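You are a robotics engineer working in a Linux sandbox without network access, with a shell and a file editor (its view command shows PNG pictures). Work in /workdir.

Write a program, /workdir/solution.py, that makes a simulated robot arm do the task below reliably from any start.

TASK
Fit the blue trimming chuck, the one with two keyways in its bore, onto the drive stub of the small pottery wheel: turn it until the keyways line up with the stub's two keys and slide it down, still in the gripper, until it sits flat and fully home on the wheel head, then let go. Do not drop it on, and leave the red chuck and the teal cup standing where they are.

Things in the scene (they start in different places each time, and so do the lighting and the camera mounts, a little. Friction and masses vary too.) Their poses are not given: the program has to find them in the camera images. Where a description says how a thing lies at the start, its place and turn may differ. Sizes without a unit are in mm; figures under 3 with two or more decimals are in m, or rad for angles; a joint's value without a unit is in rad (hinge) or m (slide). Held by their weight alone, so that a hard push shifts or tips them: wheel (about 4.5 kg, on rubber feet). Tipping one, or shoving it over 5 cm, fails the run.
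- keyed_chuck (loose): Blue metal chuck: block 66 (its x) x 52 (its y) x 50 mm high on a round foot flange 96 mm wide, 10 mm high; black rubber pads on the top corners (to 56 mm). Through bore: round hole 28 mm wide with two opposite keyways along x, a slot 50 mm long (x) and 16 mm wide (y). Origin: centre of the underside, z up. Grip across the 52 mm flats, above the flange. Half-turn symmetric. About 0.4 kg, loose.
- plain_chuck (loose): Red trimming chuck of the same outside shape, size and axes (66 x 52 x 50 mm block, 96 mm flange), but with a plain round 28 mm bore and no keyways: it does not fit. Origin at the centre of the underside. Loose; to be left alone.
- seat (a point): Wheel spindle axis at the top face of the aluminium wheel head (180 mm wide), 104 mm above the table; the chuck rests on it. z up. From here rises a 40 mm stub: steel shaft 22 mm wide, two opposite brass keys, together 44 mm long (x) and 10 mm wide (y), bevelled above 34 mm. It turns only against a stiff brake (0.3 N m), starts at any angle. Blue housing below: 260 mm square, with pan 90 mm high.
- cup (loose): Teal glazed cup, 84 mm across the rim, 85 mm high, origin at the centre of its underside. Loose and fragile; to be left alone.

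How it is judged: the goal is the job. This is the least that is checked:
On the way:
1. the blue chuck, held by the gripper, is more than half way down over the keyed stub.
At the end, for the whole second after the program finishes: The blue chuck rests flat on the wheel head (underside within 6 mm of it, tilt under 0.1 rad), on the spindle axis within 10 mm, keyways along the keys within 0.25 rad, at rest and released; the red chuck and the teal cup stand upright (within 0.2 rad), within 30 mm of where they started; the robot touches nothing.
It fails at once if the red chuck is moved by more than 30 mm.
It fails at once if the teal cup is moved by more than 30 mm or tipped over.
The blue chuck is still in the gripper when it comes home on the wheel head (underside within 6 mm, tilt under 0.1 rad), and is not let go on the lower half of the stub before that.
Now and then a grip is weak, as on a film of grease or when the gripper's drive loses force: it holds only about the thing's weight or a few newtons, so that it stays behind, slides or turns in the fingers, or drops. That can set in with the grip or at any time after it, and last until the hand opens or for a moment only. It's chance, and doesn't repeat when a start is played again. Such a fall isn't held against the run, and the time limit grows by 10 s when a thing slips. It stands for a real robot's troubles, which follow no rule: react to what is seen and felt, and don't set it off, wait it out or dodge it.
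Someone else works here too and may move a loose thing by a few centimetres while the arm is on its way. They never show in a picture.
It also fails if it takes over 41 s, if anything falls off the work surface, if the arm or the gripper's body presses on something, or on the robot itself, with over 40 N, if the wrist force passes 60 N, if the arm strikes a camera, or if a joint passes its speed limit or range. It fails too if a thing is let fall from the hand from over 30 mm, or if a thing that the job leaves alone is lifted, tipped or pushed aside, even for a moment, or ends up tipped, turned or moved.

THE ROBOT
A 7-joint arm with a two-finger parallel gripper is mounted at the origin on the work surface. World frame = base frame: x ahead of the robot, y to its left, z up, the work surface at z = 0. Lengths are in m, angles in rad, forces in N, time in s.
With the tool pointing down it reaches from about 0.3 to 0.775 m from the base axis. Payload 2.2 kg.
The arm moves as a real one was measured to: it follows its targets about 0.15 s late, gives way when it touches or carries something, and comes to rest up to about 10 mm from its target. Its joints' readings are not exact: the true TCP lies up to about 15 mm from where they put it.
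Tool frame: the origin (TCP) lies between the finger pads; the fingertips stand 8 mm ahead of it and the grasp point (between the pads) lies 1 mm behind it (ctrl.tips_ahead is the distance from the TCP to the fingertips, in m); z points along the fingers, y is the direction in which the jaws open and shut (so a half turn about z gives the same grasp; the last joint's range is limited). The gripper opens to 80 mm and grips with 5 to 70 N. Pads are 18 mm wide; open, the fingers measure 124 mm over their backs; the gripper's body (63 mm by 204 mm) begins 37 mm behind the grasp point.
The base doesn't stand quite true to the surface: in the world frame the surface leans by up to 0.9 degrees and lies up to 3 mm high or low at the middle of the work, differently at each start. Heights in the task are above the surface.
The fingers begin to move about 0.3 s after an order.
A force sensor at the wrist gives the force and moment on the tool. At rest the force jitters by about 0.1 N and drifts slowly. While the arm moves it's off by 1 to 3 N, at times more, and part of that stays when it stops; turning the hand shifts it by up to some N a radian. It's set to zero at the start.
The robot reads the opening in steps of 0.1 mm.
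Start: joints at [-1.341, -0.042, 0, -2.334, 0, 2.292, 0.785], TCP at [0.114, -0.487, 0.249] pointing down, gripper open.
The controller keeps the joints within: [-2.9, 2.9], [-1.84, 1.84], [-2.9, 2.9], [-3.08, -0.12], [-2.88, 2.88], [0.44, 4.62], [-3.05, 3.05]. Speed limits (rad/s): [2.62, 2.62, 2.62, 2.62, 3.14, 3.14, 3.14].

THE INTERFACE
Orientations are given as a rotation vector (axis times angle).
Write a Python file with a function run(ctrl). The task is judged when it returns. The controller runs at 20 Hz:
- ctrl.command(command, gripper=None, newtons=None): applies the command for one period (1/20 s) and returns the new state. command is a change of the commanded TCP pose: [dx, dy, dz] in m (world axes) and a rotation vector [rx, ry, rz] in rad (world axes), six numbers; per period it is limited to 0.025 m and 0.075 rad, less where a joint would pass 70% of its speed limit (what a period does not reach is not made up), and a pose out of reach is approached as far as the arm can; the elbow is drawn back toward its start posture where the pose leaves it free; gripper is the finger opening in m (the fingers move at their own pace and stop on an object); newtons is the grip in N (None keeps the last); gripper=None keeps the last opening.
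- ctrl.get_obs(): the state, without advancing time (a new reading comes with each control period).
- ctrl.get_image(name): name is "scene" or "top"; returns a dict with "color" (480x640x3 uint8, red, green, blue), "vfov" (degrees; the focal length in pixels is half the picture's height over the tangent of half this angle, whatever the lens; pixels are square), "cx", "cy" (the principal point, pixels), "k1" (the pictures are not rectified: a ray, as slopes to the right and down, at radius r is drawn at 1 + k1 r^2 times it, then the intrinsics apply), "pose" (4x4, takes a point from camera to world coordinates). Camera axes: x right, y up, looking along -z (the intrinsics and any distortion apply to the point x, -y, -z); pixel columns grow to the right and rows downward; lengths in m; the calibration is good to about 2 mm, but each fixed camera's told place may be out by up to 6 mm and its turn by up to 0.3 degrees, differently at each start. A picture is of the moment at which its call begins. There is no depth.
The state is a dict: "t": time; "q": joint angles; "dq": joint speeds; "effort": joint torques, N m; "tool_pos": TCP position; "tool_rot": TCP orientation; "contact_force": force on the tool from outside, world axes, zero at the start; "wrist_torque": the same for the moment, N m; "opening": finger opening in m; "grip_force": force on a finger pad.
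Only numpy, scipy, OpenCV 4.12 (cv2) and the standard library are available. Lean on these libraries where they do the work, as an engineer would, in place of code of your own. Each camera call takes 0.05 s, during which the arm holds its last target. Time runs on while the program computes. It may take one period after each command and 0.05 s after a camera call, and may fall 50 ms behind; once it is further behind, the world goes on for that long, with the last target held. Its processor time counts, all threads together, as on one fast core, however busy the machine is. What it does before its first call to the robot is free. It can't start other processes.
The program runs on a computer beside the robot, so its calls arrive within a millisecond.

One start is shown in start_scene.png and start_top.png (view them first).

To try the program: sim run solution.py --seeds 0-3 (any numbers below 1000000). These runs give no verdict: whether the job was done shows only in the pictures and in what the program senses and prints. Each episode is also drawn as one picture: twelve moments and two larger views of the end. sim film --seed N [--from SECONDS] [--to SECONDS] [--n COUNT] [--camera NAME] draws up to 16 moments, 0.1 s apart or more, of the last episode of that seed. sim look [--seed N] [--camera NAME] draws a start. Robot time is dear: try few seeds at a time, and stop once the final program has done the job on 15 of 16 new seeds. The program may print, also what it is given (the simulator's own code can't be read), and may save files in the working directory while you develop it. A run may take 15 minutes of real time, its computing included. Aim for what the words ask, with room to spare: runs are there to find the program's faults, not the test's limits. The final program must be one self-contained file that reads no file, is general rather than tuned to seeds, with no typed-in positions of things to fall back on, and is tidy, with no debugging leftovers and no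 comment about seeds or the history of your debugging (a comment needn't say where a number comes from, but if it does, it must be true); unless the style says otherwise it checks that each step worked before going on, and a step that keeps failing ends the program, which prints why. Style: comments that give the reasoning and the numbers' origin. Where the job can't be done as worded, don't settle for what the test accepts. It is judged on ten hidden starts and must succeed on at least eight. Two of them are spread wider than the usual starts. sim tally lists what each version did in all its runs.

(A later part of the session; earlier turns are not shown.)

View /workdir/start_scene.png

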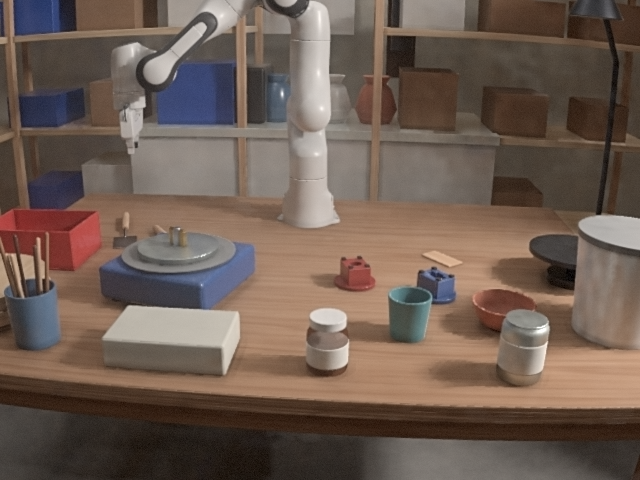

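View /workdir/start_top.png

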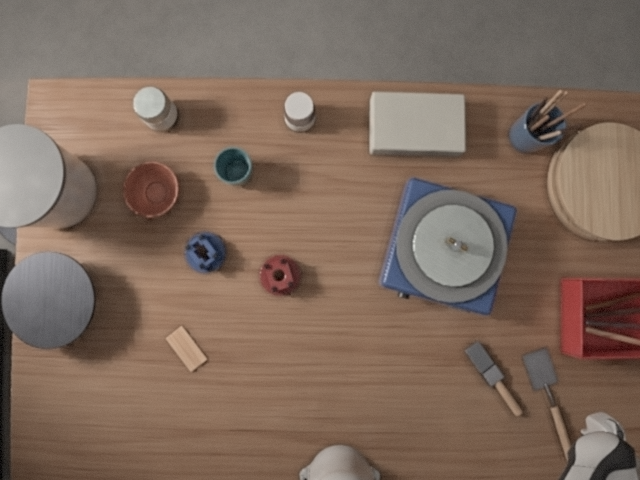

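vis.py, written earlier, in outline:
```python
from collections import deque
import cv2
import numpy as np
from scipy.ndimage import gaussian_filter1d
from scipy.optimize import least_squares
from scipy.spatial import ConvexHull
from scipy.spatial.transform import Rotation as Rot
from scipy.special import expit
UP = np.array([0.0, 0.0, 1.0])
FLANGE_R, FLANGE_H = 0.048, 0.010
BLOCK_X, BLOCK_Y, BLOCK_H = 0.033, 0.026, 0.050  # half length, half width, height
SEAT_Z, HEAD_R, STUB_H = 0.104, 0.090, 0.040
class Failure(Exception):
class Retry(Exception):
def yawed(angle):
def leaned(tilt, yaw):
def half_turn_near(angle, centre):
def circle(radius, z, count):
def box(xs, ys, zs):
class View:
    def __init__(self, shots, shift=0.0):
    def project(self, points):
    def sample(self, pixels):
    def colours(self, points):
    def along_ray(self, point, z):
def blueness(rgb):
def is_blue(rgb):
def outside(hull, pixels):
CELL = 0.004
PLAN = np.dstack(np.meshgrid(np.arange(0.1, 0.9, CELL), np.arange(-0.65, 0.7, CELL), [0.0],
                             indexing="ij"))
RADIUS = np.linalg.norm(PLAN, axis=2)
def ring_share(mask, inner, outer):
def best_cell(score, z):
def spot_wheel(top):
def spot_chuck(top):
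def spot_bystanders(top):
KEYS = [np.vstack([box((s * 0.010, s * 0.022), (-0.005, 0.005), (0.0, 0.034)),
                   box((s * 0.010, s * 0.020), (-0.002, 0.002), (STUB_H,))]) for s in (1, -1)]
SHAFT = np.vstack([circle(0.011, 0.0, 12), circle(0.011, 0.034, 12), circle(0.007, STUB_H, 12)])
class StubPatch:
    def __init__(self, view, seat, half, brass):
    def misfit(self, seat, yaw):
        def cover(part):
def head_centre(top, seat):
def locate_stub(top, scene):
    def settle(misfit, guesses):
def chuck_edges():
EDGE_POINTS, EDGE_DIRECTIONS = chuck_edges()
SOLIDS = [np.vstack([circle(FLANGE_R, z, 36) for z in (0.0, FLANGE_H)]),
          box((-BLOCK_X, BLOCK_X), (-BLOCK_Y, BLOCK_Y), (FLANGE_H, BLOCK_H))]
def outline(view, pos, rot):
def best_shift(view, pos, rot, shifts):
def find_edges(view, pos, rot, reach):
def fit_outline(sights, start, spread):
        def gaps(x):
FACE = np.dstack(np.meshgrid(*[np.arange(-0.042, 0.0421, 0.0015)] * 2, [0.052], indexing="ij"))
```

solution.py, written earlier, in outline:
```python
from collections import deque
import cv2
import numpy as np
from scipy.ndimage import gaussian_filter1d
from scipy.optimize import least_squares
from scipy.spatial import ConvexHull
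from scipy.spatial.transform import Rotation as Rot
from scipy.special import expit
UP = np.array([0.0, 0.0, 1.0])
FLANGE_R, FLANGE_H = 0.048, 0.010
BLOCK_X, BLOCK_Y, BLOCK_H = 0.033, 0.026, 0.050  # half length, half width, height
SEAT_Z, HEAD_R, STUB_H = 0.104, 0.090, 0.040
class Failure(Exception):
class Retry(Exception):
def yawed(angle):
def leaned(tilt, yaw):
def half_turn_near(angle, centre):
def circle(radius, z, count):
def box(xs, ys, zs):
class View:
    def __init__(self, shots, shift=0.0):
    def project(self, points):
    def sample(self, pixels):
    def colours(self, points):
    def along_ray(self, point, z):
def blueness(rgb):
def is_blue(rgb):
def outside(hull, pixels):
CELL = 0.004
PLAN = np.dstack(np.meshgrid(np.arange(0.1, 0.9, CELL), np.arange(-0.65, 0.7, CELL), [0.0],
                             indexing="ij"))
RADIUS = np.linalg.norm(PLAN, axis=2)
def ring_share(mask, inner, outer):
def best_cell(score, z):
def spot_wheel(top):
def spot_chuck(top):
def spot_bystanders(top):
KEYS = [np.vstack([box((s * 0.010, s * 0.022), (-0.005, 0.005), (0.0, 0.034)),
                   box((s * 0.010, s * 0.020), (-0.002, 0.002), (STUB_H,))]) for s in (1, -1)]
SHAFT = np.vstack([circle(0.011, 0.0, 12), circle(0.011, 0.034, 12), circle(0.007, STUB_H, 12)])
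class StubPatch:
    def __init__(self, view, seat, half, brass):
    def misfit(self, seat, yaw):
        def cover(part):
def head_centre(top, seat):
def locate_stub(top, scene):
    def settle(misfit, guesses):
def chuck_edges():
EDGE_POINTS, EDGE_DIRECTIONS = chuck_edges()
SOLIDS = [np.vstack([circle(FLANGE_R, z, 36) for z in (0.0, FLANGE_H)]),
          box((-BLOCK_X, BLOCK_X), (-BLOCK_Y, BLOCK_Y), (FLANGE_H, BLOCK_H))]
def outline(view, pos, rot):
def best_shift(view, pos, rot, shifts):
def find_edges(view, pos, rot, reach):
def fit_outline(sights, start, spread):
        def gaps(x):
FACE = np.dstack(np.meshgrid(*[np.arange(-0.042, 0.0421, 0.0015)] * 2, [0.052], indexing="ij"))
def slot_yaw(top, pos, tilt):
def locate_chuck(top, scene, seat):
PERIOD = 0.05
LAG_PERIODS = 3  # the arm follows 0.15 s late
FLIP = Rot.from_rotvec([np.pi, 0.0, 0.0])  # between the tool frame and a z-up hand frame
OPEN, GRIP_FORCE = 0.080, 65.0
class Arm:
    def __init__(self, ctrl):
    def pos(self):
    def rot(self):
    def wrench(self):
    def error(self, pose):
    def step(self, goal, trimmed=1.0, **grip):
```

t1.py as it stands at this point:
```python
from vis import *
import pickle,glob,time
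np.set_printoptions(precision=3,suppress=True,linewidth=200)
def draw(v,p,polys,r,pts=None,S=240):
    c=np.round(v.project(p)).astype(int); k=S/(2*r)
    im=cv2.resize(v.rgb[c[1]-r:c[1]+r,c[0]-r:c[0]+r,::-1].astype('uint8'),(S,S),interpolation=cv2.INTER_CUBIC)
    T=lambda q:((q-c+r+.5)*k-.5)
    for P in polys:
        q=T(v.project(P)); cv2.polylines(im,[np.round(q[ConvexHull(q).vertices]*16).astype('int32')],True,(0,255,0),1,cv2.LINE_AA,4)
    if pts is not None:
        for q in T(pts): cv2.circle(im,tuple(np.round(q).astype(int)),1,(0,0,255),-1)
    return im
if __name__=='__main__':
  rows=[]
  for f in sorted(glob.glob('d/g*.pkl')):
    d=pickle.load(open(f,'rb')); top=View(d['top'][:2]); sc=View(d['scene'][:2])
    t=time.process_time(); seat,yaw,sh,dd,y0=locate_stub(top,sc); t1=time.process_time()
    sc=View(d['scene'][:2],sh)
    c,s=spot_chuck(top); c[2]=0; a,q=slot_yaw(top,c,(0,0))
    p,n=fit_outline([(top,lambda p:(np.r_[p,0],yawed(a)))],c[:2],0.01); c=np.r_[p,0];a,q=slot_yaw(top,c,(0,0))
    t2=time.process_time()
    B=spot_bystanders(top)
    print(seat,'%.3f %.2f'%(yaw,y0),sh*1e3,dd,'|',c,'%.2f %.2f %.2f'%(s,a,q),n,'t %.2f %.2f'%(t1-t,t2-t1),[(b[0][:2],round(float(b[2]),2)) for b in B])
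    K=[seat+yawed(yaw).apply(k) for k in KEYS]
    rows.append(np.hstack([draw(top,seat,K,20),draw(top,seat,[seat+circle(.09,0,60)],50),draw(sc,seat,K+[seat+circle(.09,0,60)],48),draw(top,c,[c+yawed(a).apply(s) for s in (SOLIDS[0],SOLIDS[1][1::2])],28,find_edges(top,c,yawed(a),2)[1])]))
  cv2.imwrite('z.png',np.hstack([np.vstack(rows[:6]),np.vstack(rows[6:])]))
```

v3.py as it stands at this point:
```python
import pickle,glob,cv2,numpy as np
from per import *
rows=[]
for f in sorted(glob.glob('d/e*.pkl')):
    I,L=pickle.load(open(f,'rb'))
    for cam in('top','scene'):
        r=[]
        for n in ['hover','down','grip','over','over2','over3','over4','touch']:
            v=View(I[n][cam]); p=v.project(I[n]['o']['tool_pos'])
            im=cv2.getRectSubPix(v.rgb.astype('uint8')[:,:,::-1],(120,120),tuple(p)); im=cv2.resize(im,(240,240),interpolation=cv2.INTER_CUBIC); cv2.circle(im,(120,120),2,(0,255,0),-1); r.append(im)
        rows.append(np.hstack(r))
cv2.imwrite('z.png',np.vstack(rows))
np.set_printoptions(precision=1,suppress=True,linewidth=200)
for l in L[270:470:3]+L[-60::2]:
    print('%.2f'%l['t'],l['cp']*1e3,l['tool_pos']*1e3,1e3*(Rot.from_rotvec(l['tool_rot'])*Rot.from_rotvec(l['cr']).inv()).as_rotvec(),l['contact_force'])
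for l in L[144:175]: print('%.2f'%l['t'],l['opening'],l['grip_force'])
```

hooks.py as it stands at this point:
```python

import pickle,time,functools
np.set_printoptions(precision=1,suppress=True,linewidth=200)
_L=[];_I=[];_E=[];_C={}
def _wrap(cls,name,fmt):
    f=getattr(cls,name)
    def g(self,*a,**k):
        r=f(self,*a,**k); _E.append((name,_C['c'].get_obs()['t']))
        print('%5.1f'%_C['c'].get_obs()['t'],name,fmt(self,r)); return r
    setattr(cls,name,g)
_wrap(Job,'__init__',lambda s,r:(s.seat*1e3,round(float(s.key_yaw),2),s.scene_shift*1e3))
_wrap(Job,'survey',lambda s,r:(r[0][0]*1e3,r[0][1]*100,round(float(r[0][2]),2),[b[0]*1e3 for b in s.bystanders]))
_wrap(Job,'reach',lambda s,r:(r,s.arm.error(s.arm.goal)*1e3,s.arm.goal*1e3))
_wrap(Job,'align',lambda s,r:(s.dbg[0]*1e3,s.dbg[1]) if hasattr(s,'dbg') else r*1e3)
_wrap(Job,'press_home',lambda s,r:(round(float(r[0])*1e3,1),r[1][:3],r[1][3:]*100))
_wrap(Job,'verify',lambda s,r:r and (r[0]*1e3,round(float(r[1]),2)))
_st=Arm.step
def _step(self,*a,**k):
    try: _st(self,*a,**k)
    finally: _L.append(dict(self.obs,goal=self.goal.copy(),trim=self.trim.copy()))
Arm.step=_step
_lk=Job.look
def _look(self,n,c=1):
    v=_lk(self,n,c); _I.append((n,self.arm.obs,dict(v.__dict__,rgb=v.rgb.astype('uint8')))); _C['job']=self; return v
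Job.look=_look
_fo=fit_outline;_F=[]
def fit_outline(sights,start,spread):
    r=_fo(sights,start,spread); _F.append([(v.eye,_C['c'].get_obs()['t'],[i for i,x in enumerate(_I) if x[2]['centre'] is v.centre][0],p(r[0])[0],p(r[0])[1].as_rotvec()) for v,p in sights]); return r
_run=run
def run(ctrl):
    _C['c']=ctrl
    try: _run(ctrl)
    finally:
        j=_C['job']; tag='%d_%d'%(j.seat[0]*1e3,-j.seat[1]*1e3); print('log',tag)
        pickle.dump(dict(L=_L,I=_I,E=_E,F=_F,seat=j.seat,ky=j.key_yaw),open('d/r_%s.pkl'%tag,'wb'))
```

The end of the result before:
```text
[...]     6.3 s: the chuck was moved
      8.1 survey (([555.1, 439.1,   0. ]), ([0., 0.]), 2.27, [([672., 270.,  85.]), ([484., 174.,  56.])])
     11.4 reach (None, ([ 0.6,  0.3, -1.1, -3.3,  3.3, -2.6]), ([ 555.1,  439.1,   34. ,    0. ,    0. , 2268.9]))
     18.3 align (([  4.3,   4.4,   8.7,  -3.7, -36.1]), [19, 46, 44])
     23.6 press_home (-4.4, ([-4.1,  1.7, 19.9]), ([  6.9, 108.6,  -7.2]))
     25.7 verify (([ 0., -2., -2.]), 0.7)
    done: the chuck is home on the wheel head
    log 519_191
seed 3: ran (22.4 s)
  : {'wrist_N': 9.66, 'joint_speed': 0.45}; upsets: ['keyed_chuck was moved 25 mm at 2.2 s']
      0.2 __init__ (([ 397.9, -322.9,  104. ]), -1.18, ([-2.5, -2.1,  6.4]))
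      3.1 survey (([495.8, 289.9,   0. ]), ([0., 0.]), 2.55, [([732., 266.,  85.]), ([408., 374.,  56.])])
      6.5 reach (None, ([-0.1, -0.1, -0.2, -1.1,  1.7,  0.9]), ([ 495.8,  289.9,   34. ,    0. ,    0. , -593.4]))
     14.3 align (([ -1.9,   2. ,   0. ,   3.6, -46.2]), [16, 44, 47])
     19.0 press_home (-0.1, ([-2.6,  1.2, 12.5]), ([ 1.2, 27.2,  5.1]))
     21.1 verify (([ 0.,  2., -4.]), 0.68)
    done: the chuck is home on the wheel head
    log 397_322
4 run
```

```bash
cd /workdir; cat > t3.py <<'E'
from solution import *
import pickle,sys
np.set_printoptions(precision=1,suppress=True,linewidth=200)
exec(open('t1.py').read().split("if __name__")[0].replace('from vis import *','').replace('precision=3','precision=1'))
def mk(d):
    v=View.__new__(View); v.__dict__=dict(d,rgb=d['rgb'].astype('f4')); return v
def load(t): return pickle.load(open('d/r_%s.pkl'%t,'rb'))
if __name__=='__main__':
  rows=[]
  for t in sys.argv[1:]:
    D=load(t); F=[f for f in D['F'] if len(f)>=3][-1]; r=[]
    for _,_,i,p,rv in F[:3]:
        v=mk(D['I'][i][2]); R=Rot.from_rotvec(rv)
        r.append(draw(v,p+.015*UP,[p+R.apply(s) for s in SOLIDS],32,find_edges(v,p,R,1.5)[1],420))
    v=mk(D['I'][-1][2]); r.append(draw(v,D['seat']+.015*UP,[D['seat']+yawed(D['ky']).apply(s) for s in SOLIDS],32,None,420))
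    rows.append(np.hstack(r))
  cv2.imwrite('z.png',np.vstack(rows))
E
cat > t4.py <<'E'
from t3 import *
D=load(sys.argv[1]); a,b,k=map(float,sys.argv[2:5])
for l in [l for l in D['L'] if a<=l['t']<=b][::int(k)]:
    g=l['goal']; e=np.r_[l['tool_pos']-g[:3],(Rot.from_rotvec(l['tool_rot'])*FLIP*leaned(g[3:5],g[5]).inv()).as_rotvec()]
    print('%.2f'%l['t'],l['tool_pos']*1e3,'e',e*1e3,'F',l['contact_force'],l['wrist_torque']*100,'%.1f %.0f'%(l['opening']*1e3,l['grip_force']))
E
python3 t3.py 568_284 526_190 519_191 397_322; python3 t4.py 568_284 11.5 19 3;echo; python3 t4.py 519_191 18 25 3; ls pics
```

View /workdir/z.png

```text
11.50 [ 482.6 -288.   198.3] e [ -5.6  -4.   -3.9   3.   44.2 -33.6] F [-2.4 -2.9 -6.1] [-29.3  14.5   2.4] 51.6 65
11.65 [ 488.4 -283.5  199.2] e [ 0.2  0.5 -2.9  4.2 28.9  5.3] F [-0.4 -1.2 -3.6] [-5.1 -2.3  2.7] 51.6 65
11.85 [ 494.2 -278.9  201.2] e [ 6.   5.2 -0.9  2.3  3.1 25.3] F [-0.9 -1.1 -4.3] [-3.  -0.1  1.7] 51.6 65
12.05 [ 491.8 -280.6  202.5] e [ 1.8  3.6  0.6  1.4 -4.2 28.7] F [-1.2 -1.1 -5. ] [-7.9 10.1  2.4] 51.6 65
12.20 [ 491.3 -281.6  202.6] e [-9.2  3.5  2.5  3.2 -8.3 46.2] F [-0.8 -1.4 -4.5] [-8.5  8.   1.2] 51.6 65
12.35 [ 493.9 -281.6  204. ] e [-25.8   5.2   7.1   5.3 -18.3  65.1] F [-1.8 -0.5 -5.2] [-5.3 28.5  1.4] 51.6 65
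12.50 [ 509.2 -281.2  205.8] e [-31.4   7.4  12.4   4.  -36.1  69.3] F [-2.1  0.5 -4.3] [-2.3 19.9  1.7] 51.6 65
12.65 [ 531.4 -282.8  201.6] e [-26.3   7.4  11.    2.3 -50.3  62.4] F [-0.9 -0.5 -4. ] [-1.7 13.5  1.6] 51.6 65
12.80 [ 551.3 -285.5  194.7] e [-13.3   5.3   5.3  -0.9 -57.5  41.7] F [-0.8 -0.6 -4.9] [-1.5  2.5  0.8] 51.6 65
12.95 [ 561.6 -287.4  190.6] e [ -3.6   3.4   1.3   3.7 -47.1  17.6] F [-0.8 -1.5 -4.4] [-3.   7.9  1.5] 51.6 65
13.10 [ 566.  -289.6  189.9] e [  0.8   1.2   0.6  11.3 -21.7  -2.1] F [-0.5 -0.4 -4.9] [-4.   4.2  1.2] 51.6 65
13.25 [ 567.8 -291.6  189.6] e [  2.6  -0.8   0.3  10.8   1.4 -11.2] F [-0.8 -1.  -4.5] [-5.9 -0.4  1.7] 51.6 65
13.45 [ 567.8 -292.4  188.3] e [  2.3  -1.7   3.6  16.1   1.1 -11.9] F [-1.3 -0.6 -4. ] [-2.9 -3.5  1.6] 51.6 65
13.60 [ 567.2 -291.9  185.8] e [ 1.6 -1.4  3.2 11.9  4.3 -7.8] F [-1.2 -0.9 -5. ] [-3.5 -3.7  1.1] 51.6 65
13.75 [ 567.  -290.5  182.5] e [ 1.5  0.  -0.1  6.2 13.1 -2.6] F [-1.  -0.6 -4.8] [  3.5 -10.4   2.7] 51.6 65
13.90 [ 566.5 -290.6  182. ] e [ 1.  -0.1 -0.6  3.7 15.6  0.3] F [-1.1 -0.9 -4.3] [ 4.2 -8.8  1.9] 51.6 65
14.05 [ 565.9 -290.5  181.3] e [ 0.3  0.  -1.3  3.5 17.5  1.2] F [-1.3 -0.7 -4.5] [ 0.2 -8.1  0.7] 51.6 65
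14.20 [ 565.9 -290.5  180.8] e [ 0.4  0.  -1.8  2.7 15.7  1.3] F [-1.  -0.7 -4.5] [ 2.2 -7.1  0.6] 51.6 65
14.35 [ 566.9 -291.   180.3] e [ 1.4 -0.4 -2.3 -0.7  8.3  1.6] F [-0.9 -1.  -4.5] [ 1.3 -7.2  2.6] 51.6 65
14.50 [ 567.3 -291.2  180.5] e [ 1.8 -0.7 -2.1 -3.5  2.   1.6] F [-0.8 -0.7 -4.5] [ 2.7 -5.6  1.7] 51.6 65
14.65 [ 566.5 -291.   182.2] e [ 1.  -0.5 -0.4 -4.6 -0.9  1.3] F [-1.1 -1.2 -4.5] [ 2.7 -4.8  2. ] 51.6 65
14.80 [ 565.2 -290.9  183.8] e [-0.4 -0.3  1.2 -4.7 -1.7  0.4] F [-1.1 -1.  -4.4] [ 2.5 -3.   1.8] 51.6 65
14.95 [ 564.3 -290.8  183.8] e [-1.3 -0.3  3.  -4.2 -1.  -0.3] F [-1.  -1.2 -4.7] [ 0.9 -6.6  1. ] 51.6 65
15.10 [ 563.2 -290.4  182.6] e [-2.3  0.2  4.5 -3.   1.3 -0.3] F [-1.1 -0.6 -4.3] [ 2.3 -2.9  2.1] 51.6 65
15.25 [ 562.5 -290.1  181.3] e [-3.1  0.5  5.9 -2.7  1.8 -0.3] F [-1.  -0.8 -4.5] [ 3.1 -4.6  1.7] 51.6 65
15.40 [ 562.3 -289.9  180.5] e [-3.3  0.6  7.8 -3.1  0.8 -0.2] F [-1.1 -1.1 -4.4] [ 2.3 -3.3  1.4] 51.6 65
15.55 [ 562.5 -290.   179.3] e [-3.   0.6  9.3 -3.7 -0.5  0.1] F [-1.2 -1.6 -4.6] [ 3.4 -4.5  1.6] 51.6 65
15.70 [ 563.1 -289.7  176.2] e [-2.4  0.9  8.9 -3.7 -0.8  1.1] F [-0.8 -0.9 -4.4] [ 3.3 -3.7 -0.5] 51.6 65
15.85 [ 563.6 -289.4  172.7] e [-1.9  1.2  8.1 -3.5 -0.7  2.1] F [-1.  -0.7 -4.7] [ 4.7 -2.7  2. ] 51.6 65
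16.00 [ 564.5 -289.8  170.3] e [-1.1  0.8  8.4 -3.3 -0.3  2.3] F [-1.  -0.8 -4.1] [ 3.9 -3.3  2. ] 51.6 65
16.15 [ 565.3 -290.7  167.9] e [-0.2 -0.1  8.7 -2.7  0.3  1.6] F [-0.7 -0.9 -4.8] [ 3.4 -3.9  1.5] 51.6 65
16.30 [ 565.8 -291.3  165. ] e [ 0.3 -0.7  8.5 -1.8  1.3  1.2] F [-0.9 -1.4 -4.6] [ 1.3 -4.2  0.2] 51.6 65
16.45 [ 566.  -291.2  162.1] e [ 0.5 -0.7  8.3 -0.9  1.8  1.4] F [-1.5 -1.2 -4.6] [ 2.1 -3.9  0.5] 51.6 65
16.60 [ 566.3 -291.   159.6] e [ 0.8 -0.5  9.4 -0.3  1.7  1.3] F [-1.1 -1.1 -4.4] [ 2.5 -4.6  0.6] 51.6 65
16.75 [ 566.4 -291.1  156.6] e [ 0.9 -0.5 11.6  0.   1.8  0.6] F [-1.4 -0.8 -4.1] [ 1.2 -2.4  1.3] 51.6 65
16.90 [ 566.6 -291.3  151.4] e [ 1.  -0.8 11.6  0.4  2.1 -0.1] F [-0.4 -1.  -4.2] [-1.4 -1.   1.6] 51.6 65
17.05 [ 566.6 -291.6  145.5] e [ 1.1 -1.  11.   0.6  2.3 -0.5] F [-0.9 -1.7 -4.1] [-3.   0.3  1.4] 51.6 65
17.20 [ 566.3 -291.3  140.1] e [ 0.7 -0.7 10.8  0.6  1.5 -0.5] F [-1.  -1.6 -4.7] [-3.7  1.5  0.1] 51.6 65
17.35 [ 565.7 -290.7  135.1] e [ 0.1 -0.1  9.4  0.4  0.4 -0.3] F [-1.4 -1.4 -5. ] [-3.3  2.2  2.3] 51.6 65
17.50 [ 566.1 -290.7  133.3] e [ 0.6 -0.2 10.3 -1.2 -3.6 -0.3] F [-1.9 -1.4 -2.2] [-10.6   5.4   0.9] 51.6 65
17.65 [ 566.2 -290.8  133.1] e [ 0.7 -0.2 12.8 -1.9 -5.2 -0.3] F [-2.3 -1.  -0.2] [-5.1 10.   2. ] 51.6 65
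17.80 [ 566.3 -290.9  132.9] e [ 0.8 -0.3 15.3 -2.6 -6.9 -0.5] F [-2.8 -0.5  2.5] [-8.4 19.3  1.5] 51.6 65
17.95 [ 566.3 -290.9  132.6] e [ 1.  -0.4 17.7 -3.3 -8.4 -0.4] F [-3.2 -0.1  4.7] [-9.4 27.7  1.5] 51.6 65
18.10 [ 566.3 -290.9  132.4] e [ 1.5 -0.4 20.2 -3.4 -8.8 -0.4] F [-3.7 -0.   7.8] [ 6.2 50.2  0.1] 51.6 65
18.25 [ 566.3 -290.9  132.4] e [ 1.5 -0.4 14.2 -3.4 -9.1 -0.5] F [-4.   0.1  8.2] [12.  54.6  0.1] 51.6 65
18.40 [ 566.3 -290.9  132.4] e [ 1.5 -0.4 14.2 -3.4 -9.1 -0.5] F [-3.8  0.2  8. ] [13.2 56.8 -1.1] 51.6 65
18.55 [ 566.3 -290.9  132.4] e [ 1.5 -0.4 14.2 -3.4 -9.1 -0.5] F [-3.8  0.2  8.2] [10.9 57.   0.9] 51.6 65
18.70 [ 566.1 -290.5  131.3] e [ 1.2  0.  13.1 -2.3 -7.9 -0.3] F [-0.9 -1.1 -0. ] [2.5 3.3 1.3] 57.8 0
18.85 [ 566.2 -289.9  130.2] e [ 1.3  0.6 12.  -1.6 -7.8 -0.6] F [-4.3  2.3  5.4] [56.4 58.2 -5.2] 72.3 3
19.00 [ 566.7 -289.1  130.5] e [ 1.8  1.4 -0.3 -1.2 -8.5 -1.6] F [-3.  -0.3  1.4] [18.5 36.4 -2.9] 79.5 1

18.00 [ 511.  -190.9  192.2] e [ -6.4   2.7   3.8 -29.4 -13.4  33. ] F [-0.1  0.2 -3.2] [ 7.8  0.6 -0.2] 51.6 65
18.15 [ 513.7 -192.8  192.1] e [ -3.8   0.8   3.7 -22.1 -18.8   0.4] F [ 0.1  0.3 -3.6] [ 7.3  5.7 -0.3] 51.6 65
18.35 [ 518.6 -195.7  189.2] e [  0.9  -1.8   1.2  -9.  -23.5 -20.9] F [ 0.6 -0.2 -3.2] [ 1.2  3.6 -0. ] 51.6 65
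18.50 [ 520.3 -195.7  186.2] e [  0.8   0.1   4.   -2.6 -44.5 -22.4] F [ 0.2  1.  -3.5] [-0.8 -0.2  0.8] 51.6 65
18.65 [ 521.1 -194.5  182.6] e [  1.3   1.4   0.9   7.3 -20.9 -20.3] F [ 0.1  0.4 -3.2] [ 0.2 -3.5  0.4] 51.6 65
18.80 [ 522.5 -194.3  180.3] e [  2.8   1.7  -1.5  12.8  -7.8 -19.1] F [ 0.4  0.4 -3.2] [-2.  -9.1  0.4] 51.6 65
18.95 [ 522.4 -194.5  180.4] e [  2.6   1.5  -1.4  14.9  -0.7 -16.8] F [ 0.3  0.7 -3.4] [ -0.6 -10.   -0.8] 51.6 65
19.10 [ 521.7 -195.9  180.5] e [ 1.9  0.1 -1.3  8.6  3.8 -8.2] F [ 0.1  0.  -3.5] [-1.5 -8.6  0.3] 51.6 65
19.25 [ 521.2 -197.   180.3] e [ 1.4 -1.  -1.4  2.1  7.   0.6] F [-0.2  0.1 -3.2] [ 0.  -8.8 -0.5] 51.6 65
19.40 [ 521.1 -197.1  180.2] e [ 1.3 -1.2 -1.6 -0.6  8.5  6.2] F [ 0.   0.3 -3.2] [ -0.  -10.8  -0.2] 51.6 65
19.55 [ 521.1 -196.9  180. ] e [ 1.3 -1.  -1.7 -0.2  8.7  7.8] F [ 0.   0.3 -3.3] [  2.2 -11.2  -0.3] 51.6 65
19.70 [ 521.1 -196.9  180.1] e [ 1.4 -0.9 -1.6  1.4  8.   7.5] F [-0.1  0.2 -3.5] [  1.1 -10.1   0.5] 51.6 65
19.85 [ 521.4 -196.9  181.3] e [ 1.6 -1.  -0.5  2.5  5.4  7. ] F [-0.2 -0.1 -3.3] [ -0.1 -10.8  -0.1] 51.6 65
20.00 [ 520.5 -196.5  182.4] e [ 0.8 -0.5  2.4  4.1  3.7  6.7] F [-0.  -0.2 -3.1] [  0.3 -11.5  -0.1] 51.6 65
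20.15 [ 518.4 -195.4  181.5] e [-1.4  0.5  4.2  5.9  6.8  4.6] F [ 0.2  0.2 -3.5] [ -0.1 -10.6  -0.4] 51.6 65
20.30 [ 516.3 -194.5  179.4] e [-3.4  1.5  4.8  6.6 12.   1.3] F [-0.1  0.1 -3.4] [ 0.6 -8.1 -1.1] 51.6 65
20.45 [ 516.2 -194.4  178.3] e [-3.6  1.5  6.5  4.2  9.4 -1.2] F [-0.   0.2 -3.1] [  0.4 -11.3   0.1] 51.6 65
20.60 [ 516.9 -194.8  177.5] e [-2.9  1.2  8.3  0.7  1.7 -1.9] F [ 0.1  0.5 -3.4] [ 1.2 -9.9 -0.2] 51.6 65
20.75 [ 517.3 -195.   176.6] e [-2.4  0.9 10.2 -1.3 -4.1 -1.5] F [-0.1  0.6 -3. ] [ 0.5 -8.3 -1.6] 51.6 65
20.90 [ 517.9 -195.2  174.5] e [-1.9  0.8 10.8 -1.7 -5.7 -0.8] F [-0.5 -0.4 -3. ] [ 1.3 -8.8 -0.1] 51.6 65
21.05 [ 518.  -195.2  171.1] e [-1.8  0.8 10.1 -1.4 -4.3 -0.1] F [-0.   0.7 -2.7] [ 1.9 -6.9 -0.3] 51.6 65
21.20 [ 518.1 -195.2  168.1] e [-1.7  0.7  9.7 -0.9 -2.6  0.6] F [-0.7  0.4 -3.2] [ 1.5 -6.6 -0.3] 51.6 65
21.35 [ 518.9 -195.6  165.8] e [-0.8  0.3 10.2 -0.4 -1.2  0.8] F [-0.2  0.4 -3. ] [ 0.5 -9.3 -1.1] 51.6 65
21.50 [ 519.9 -196.1  163.3] e [ 0.1 -0.2 10.3 -0.4  0.   0.7] F [ 0.2 -0.2 -2. ] [-15.   -0.5   2.6] 51.6 65
21.65 [ 520.3 -196.7  160.7] e [ 0.5 -0.7 10.4 -0.4  1.   0.1] F [-0.6  0.  -2.9] [-1.  -8.1  0.7] 51.6 65
21.80 [ 520.4 -196.6  157.6] e [ 0.7 -0.6 11.8 -0.3  1.7  0.1] F [-0.1 -0.6 -3.3] [-8.4 -7.4  1.8] 51.6 65
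21.95 [ 520.7 -196.6  154. ] e [ 0.9 -0.6 13.4 -0.2  1.9 -0.1] F [ 0.1 -0.9 -2.8] [-9.8 -8.5  1.9] 51.6 65
22.10 [ 521.  -196.5  148.5] e [ 1.2 -0.6 13.2  0.   2.5 -0.2] F [ 0.1 -0.6 -2.6] [ -8.8 -10.2   1.2] 51.6 65
22.25 [ 521.2 -196.5  142.8] e [ 1.4 -0.5 12.7  0.1  2.8 -0.3] F [-0.3 -0.9 -3.1] [ -5.5 -10.3   1.3] 51.6 65
22.40 [ 520.8 -196.4  137.5] e [ 1.1 -0.4 12.6 -0.1  2.1 -0.3] F [ 0.  -0.6 -2.3] [-7.7 -9.8  1.9] 51.6 65
22.55 [ 520.  -196.3  132.5] e [ 0.3 -0.4 10.4 -0.5  0.7 -0.5] F [-0.2 -0.4 -2.7] [-13.5  -4.1   1.8] 51.6 65
22.70 [ 520.1 -196.3  130.9] e [ 0.3 -0.3 11.5 -1.3 -1.8 -0.7] F [-0.6 -0.2 -0.5] [-16.5   8.1  -2.4] 51.6 65
22.85 [ 520.1 -196.3  130.8] e [ 0.4 -0.3 14.  -2.1 -2.9 -0.9] F [-1.1  0.2  1.8] [-15.9  20.6  -2.8] 51.6 65
23.00 [ 520.2 -196.2  130.6] e [ 0.5 -0.3 16.6 -2.6 -4.1 -0.8] F [-2.   0.4  5.2] [-5.7 40.7 -2.1] 51.6 65
23.15 [ 520.3 -196.2  130.5] e [ 0.8 -0.3 19.1 -2.5 -5.4 -1. ] F [-2.   0.4  7.2] [ 1.4 39.1 -2.5] 51.6 65
23.30 [ 520.5 -196.2  130. ] e [ 1.1 -0.2 21.3 -3.3 -8.9 -1.1] F [-1.1  0.5  7.5] [ 0.3 20.4 -2.9] 51.6 65
23.45 [ 521.  -196.1  128.2] e [  1.6  -0.2  22.3  -4.  -11.6  -1. ] F [-0.3  0.3  7.8] [ 0.2  8.8 -3.7] 51.6 65
23.60 [ 521.4 -196.1  125.4] e [  2.   -0.1  22.1  -4.5 -13.1  -1. ] F [-4.2  1.9 16.6] [ 6.  97.7 -7.1] 51.6 72
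23.75 [ 521.4 -196.1  125.4] e [  2.   -0.1  16.2  -5.2 -12.9  -1.1] F [-2.6  1.4 11.2] [11.9 53.9 -5.2] 51.6 71
23.90 [ 521.4 -196.1  125.4] e [  2.   -0.1  16.2  -5.3 -12.9  -1. ] F [-2.9  1.4 11.2] [12.4 53.9 -4.1] 51.6 71
24.05 [ 521.4 -196.1  125.4] e [  2.   -0.1  16.2  -5.3 -12.9  -1. ] F [-2.7  1.3 11.1] [12.3 54.  -5.1] 51.6 71
24.20 [ 521.9 -194.9  125.5] e [  2.5   1.1  16.2  -4.5 -13.3  -0. ] F [-1.3  2.6 11.1] [31.  28.1 -4.1] 57.8 5
24.35 [ 523.3 -191.1  125.6] e [  3.9   4.9  16.4  -2.6 -14.5   1.2] F [-7.   8.2 14.4] [128.9 144.2 -24. ] 72.2 7
24.50 [ 523.6 -187.7  126. ] e [  4.2   8.3  -0.2  -0.9 -15.   -0.4] F [-2.6  5.4  4.5] [ 91.3  55.8 -12.3] 79.5 2
24.65 [ 524.2 -195.9  130.1] e [  4.8   0.1  -3.1  -7.  -22.5  -8.9] F [ 0.9 -0.7 -0.4] [ 1.4 -2.  -0.6] 80.0 0
24.80 [ 522.8 -203.3  135.9] e [  3.4  -7.4 -14.5 -10.8 -24.3 -17.5] F [-0.3  0.1 -1.3] [-3.4  3.1 -0.6] 80.0 0
24.95 [ 523.8 -204.   150.6] e [  4.4  -8.1 -20.7 -10.8 -23.2 -16.9] F [ 0.5  1.9 -1.5] [ 1.7 -0.9 -0. ] 80.0 0
film_15_0.png
film_15_1.png
film_15_2.png
film_19_0.png
film_19_1.png
film_19_2.png
film_19_3.png
```

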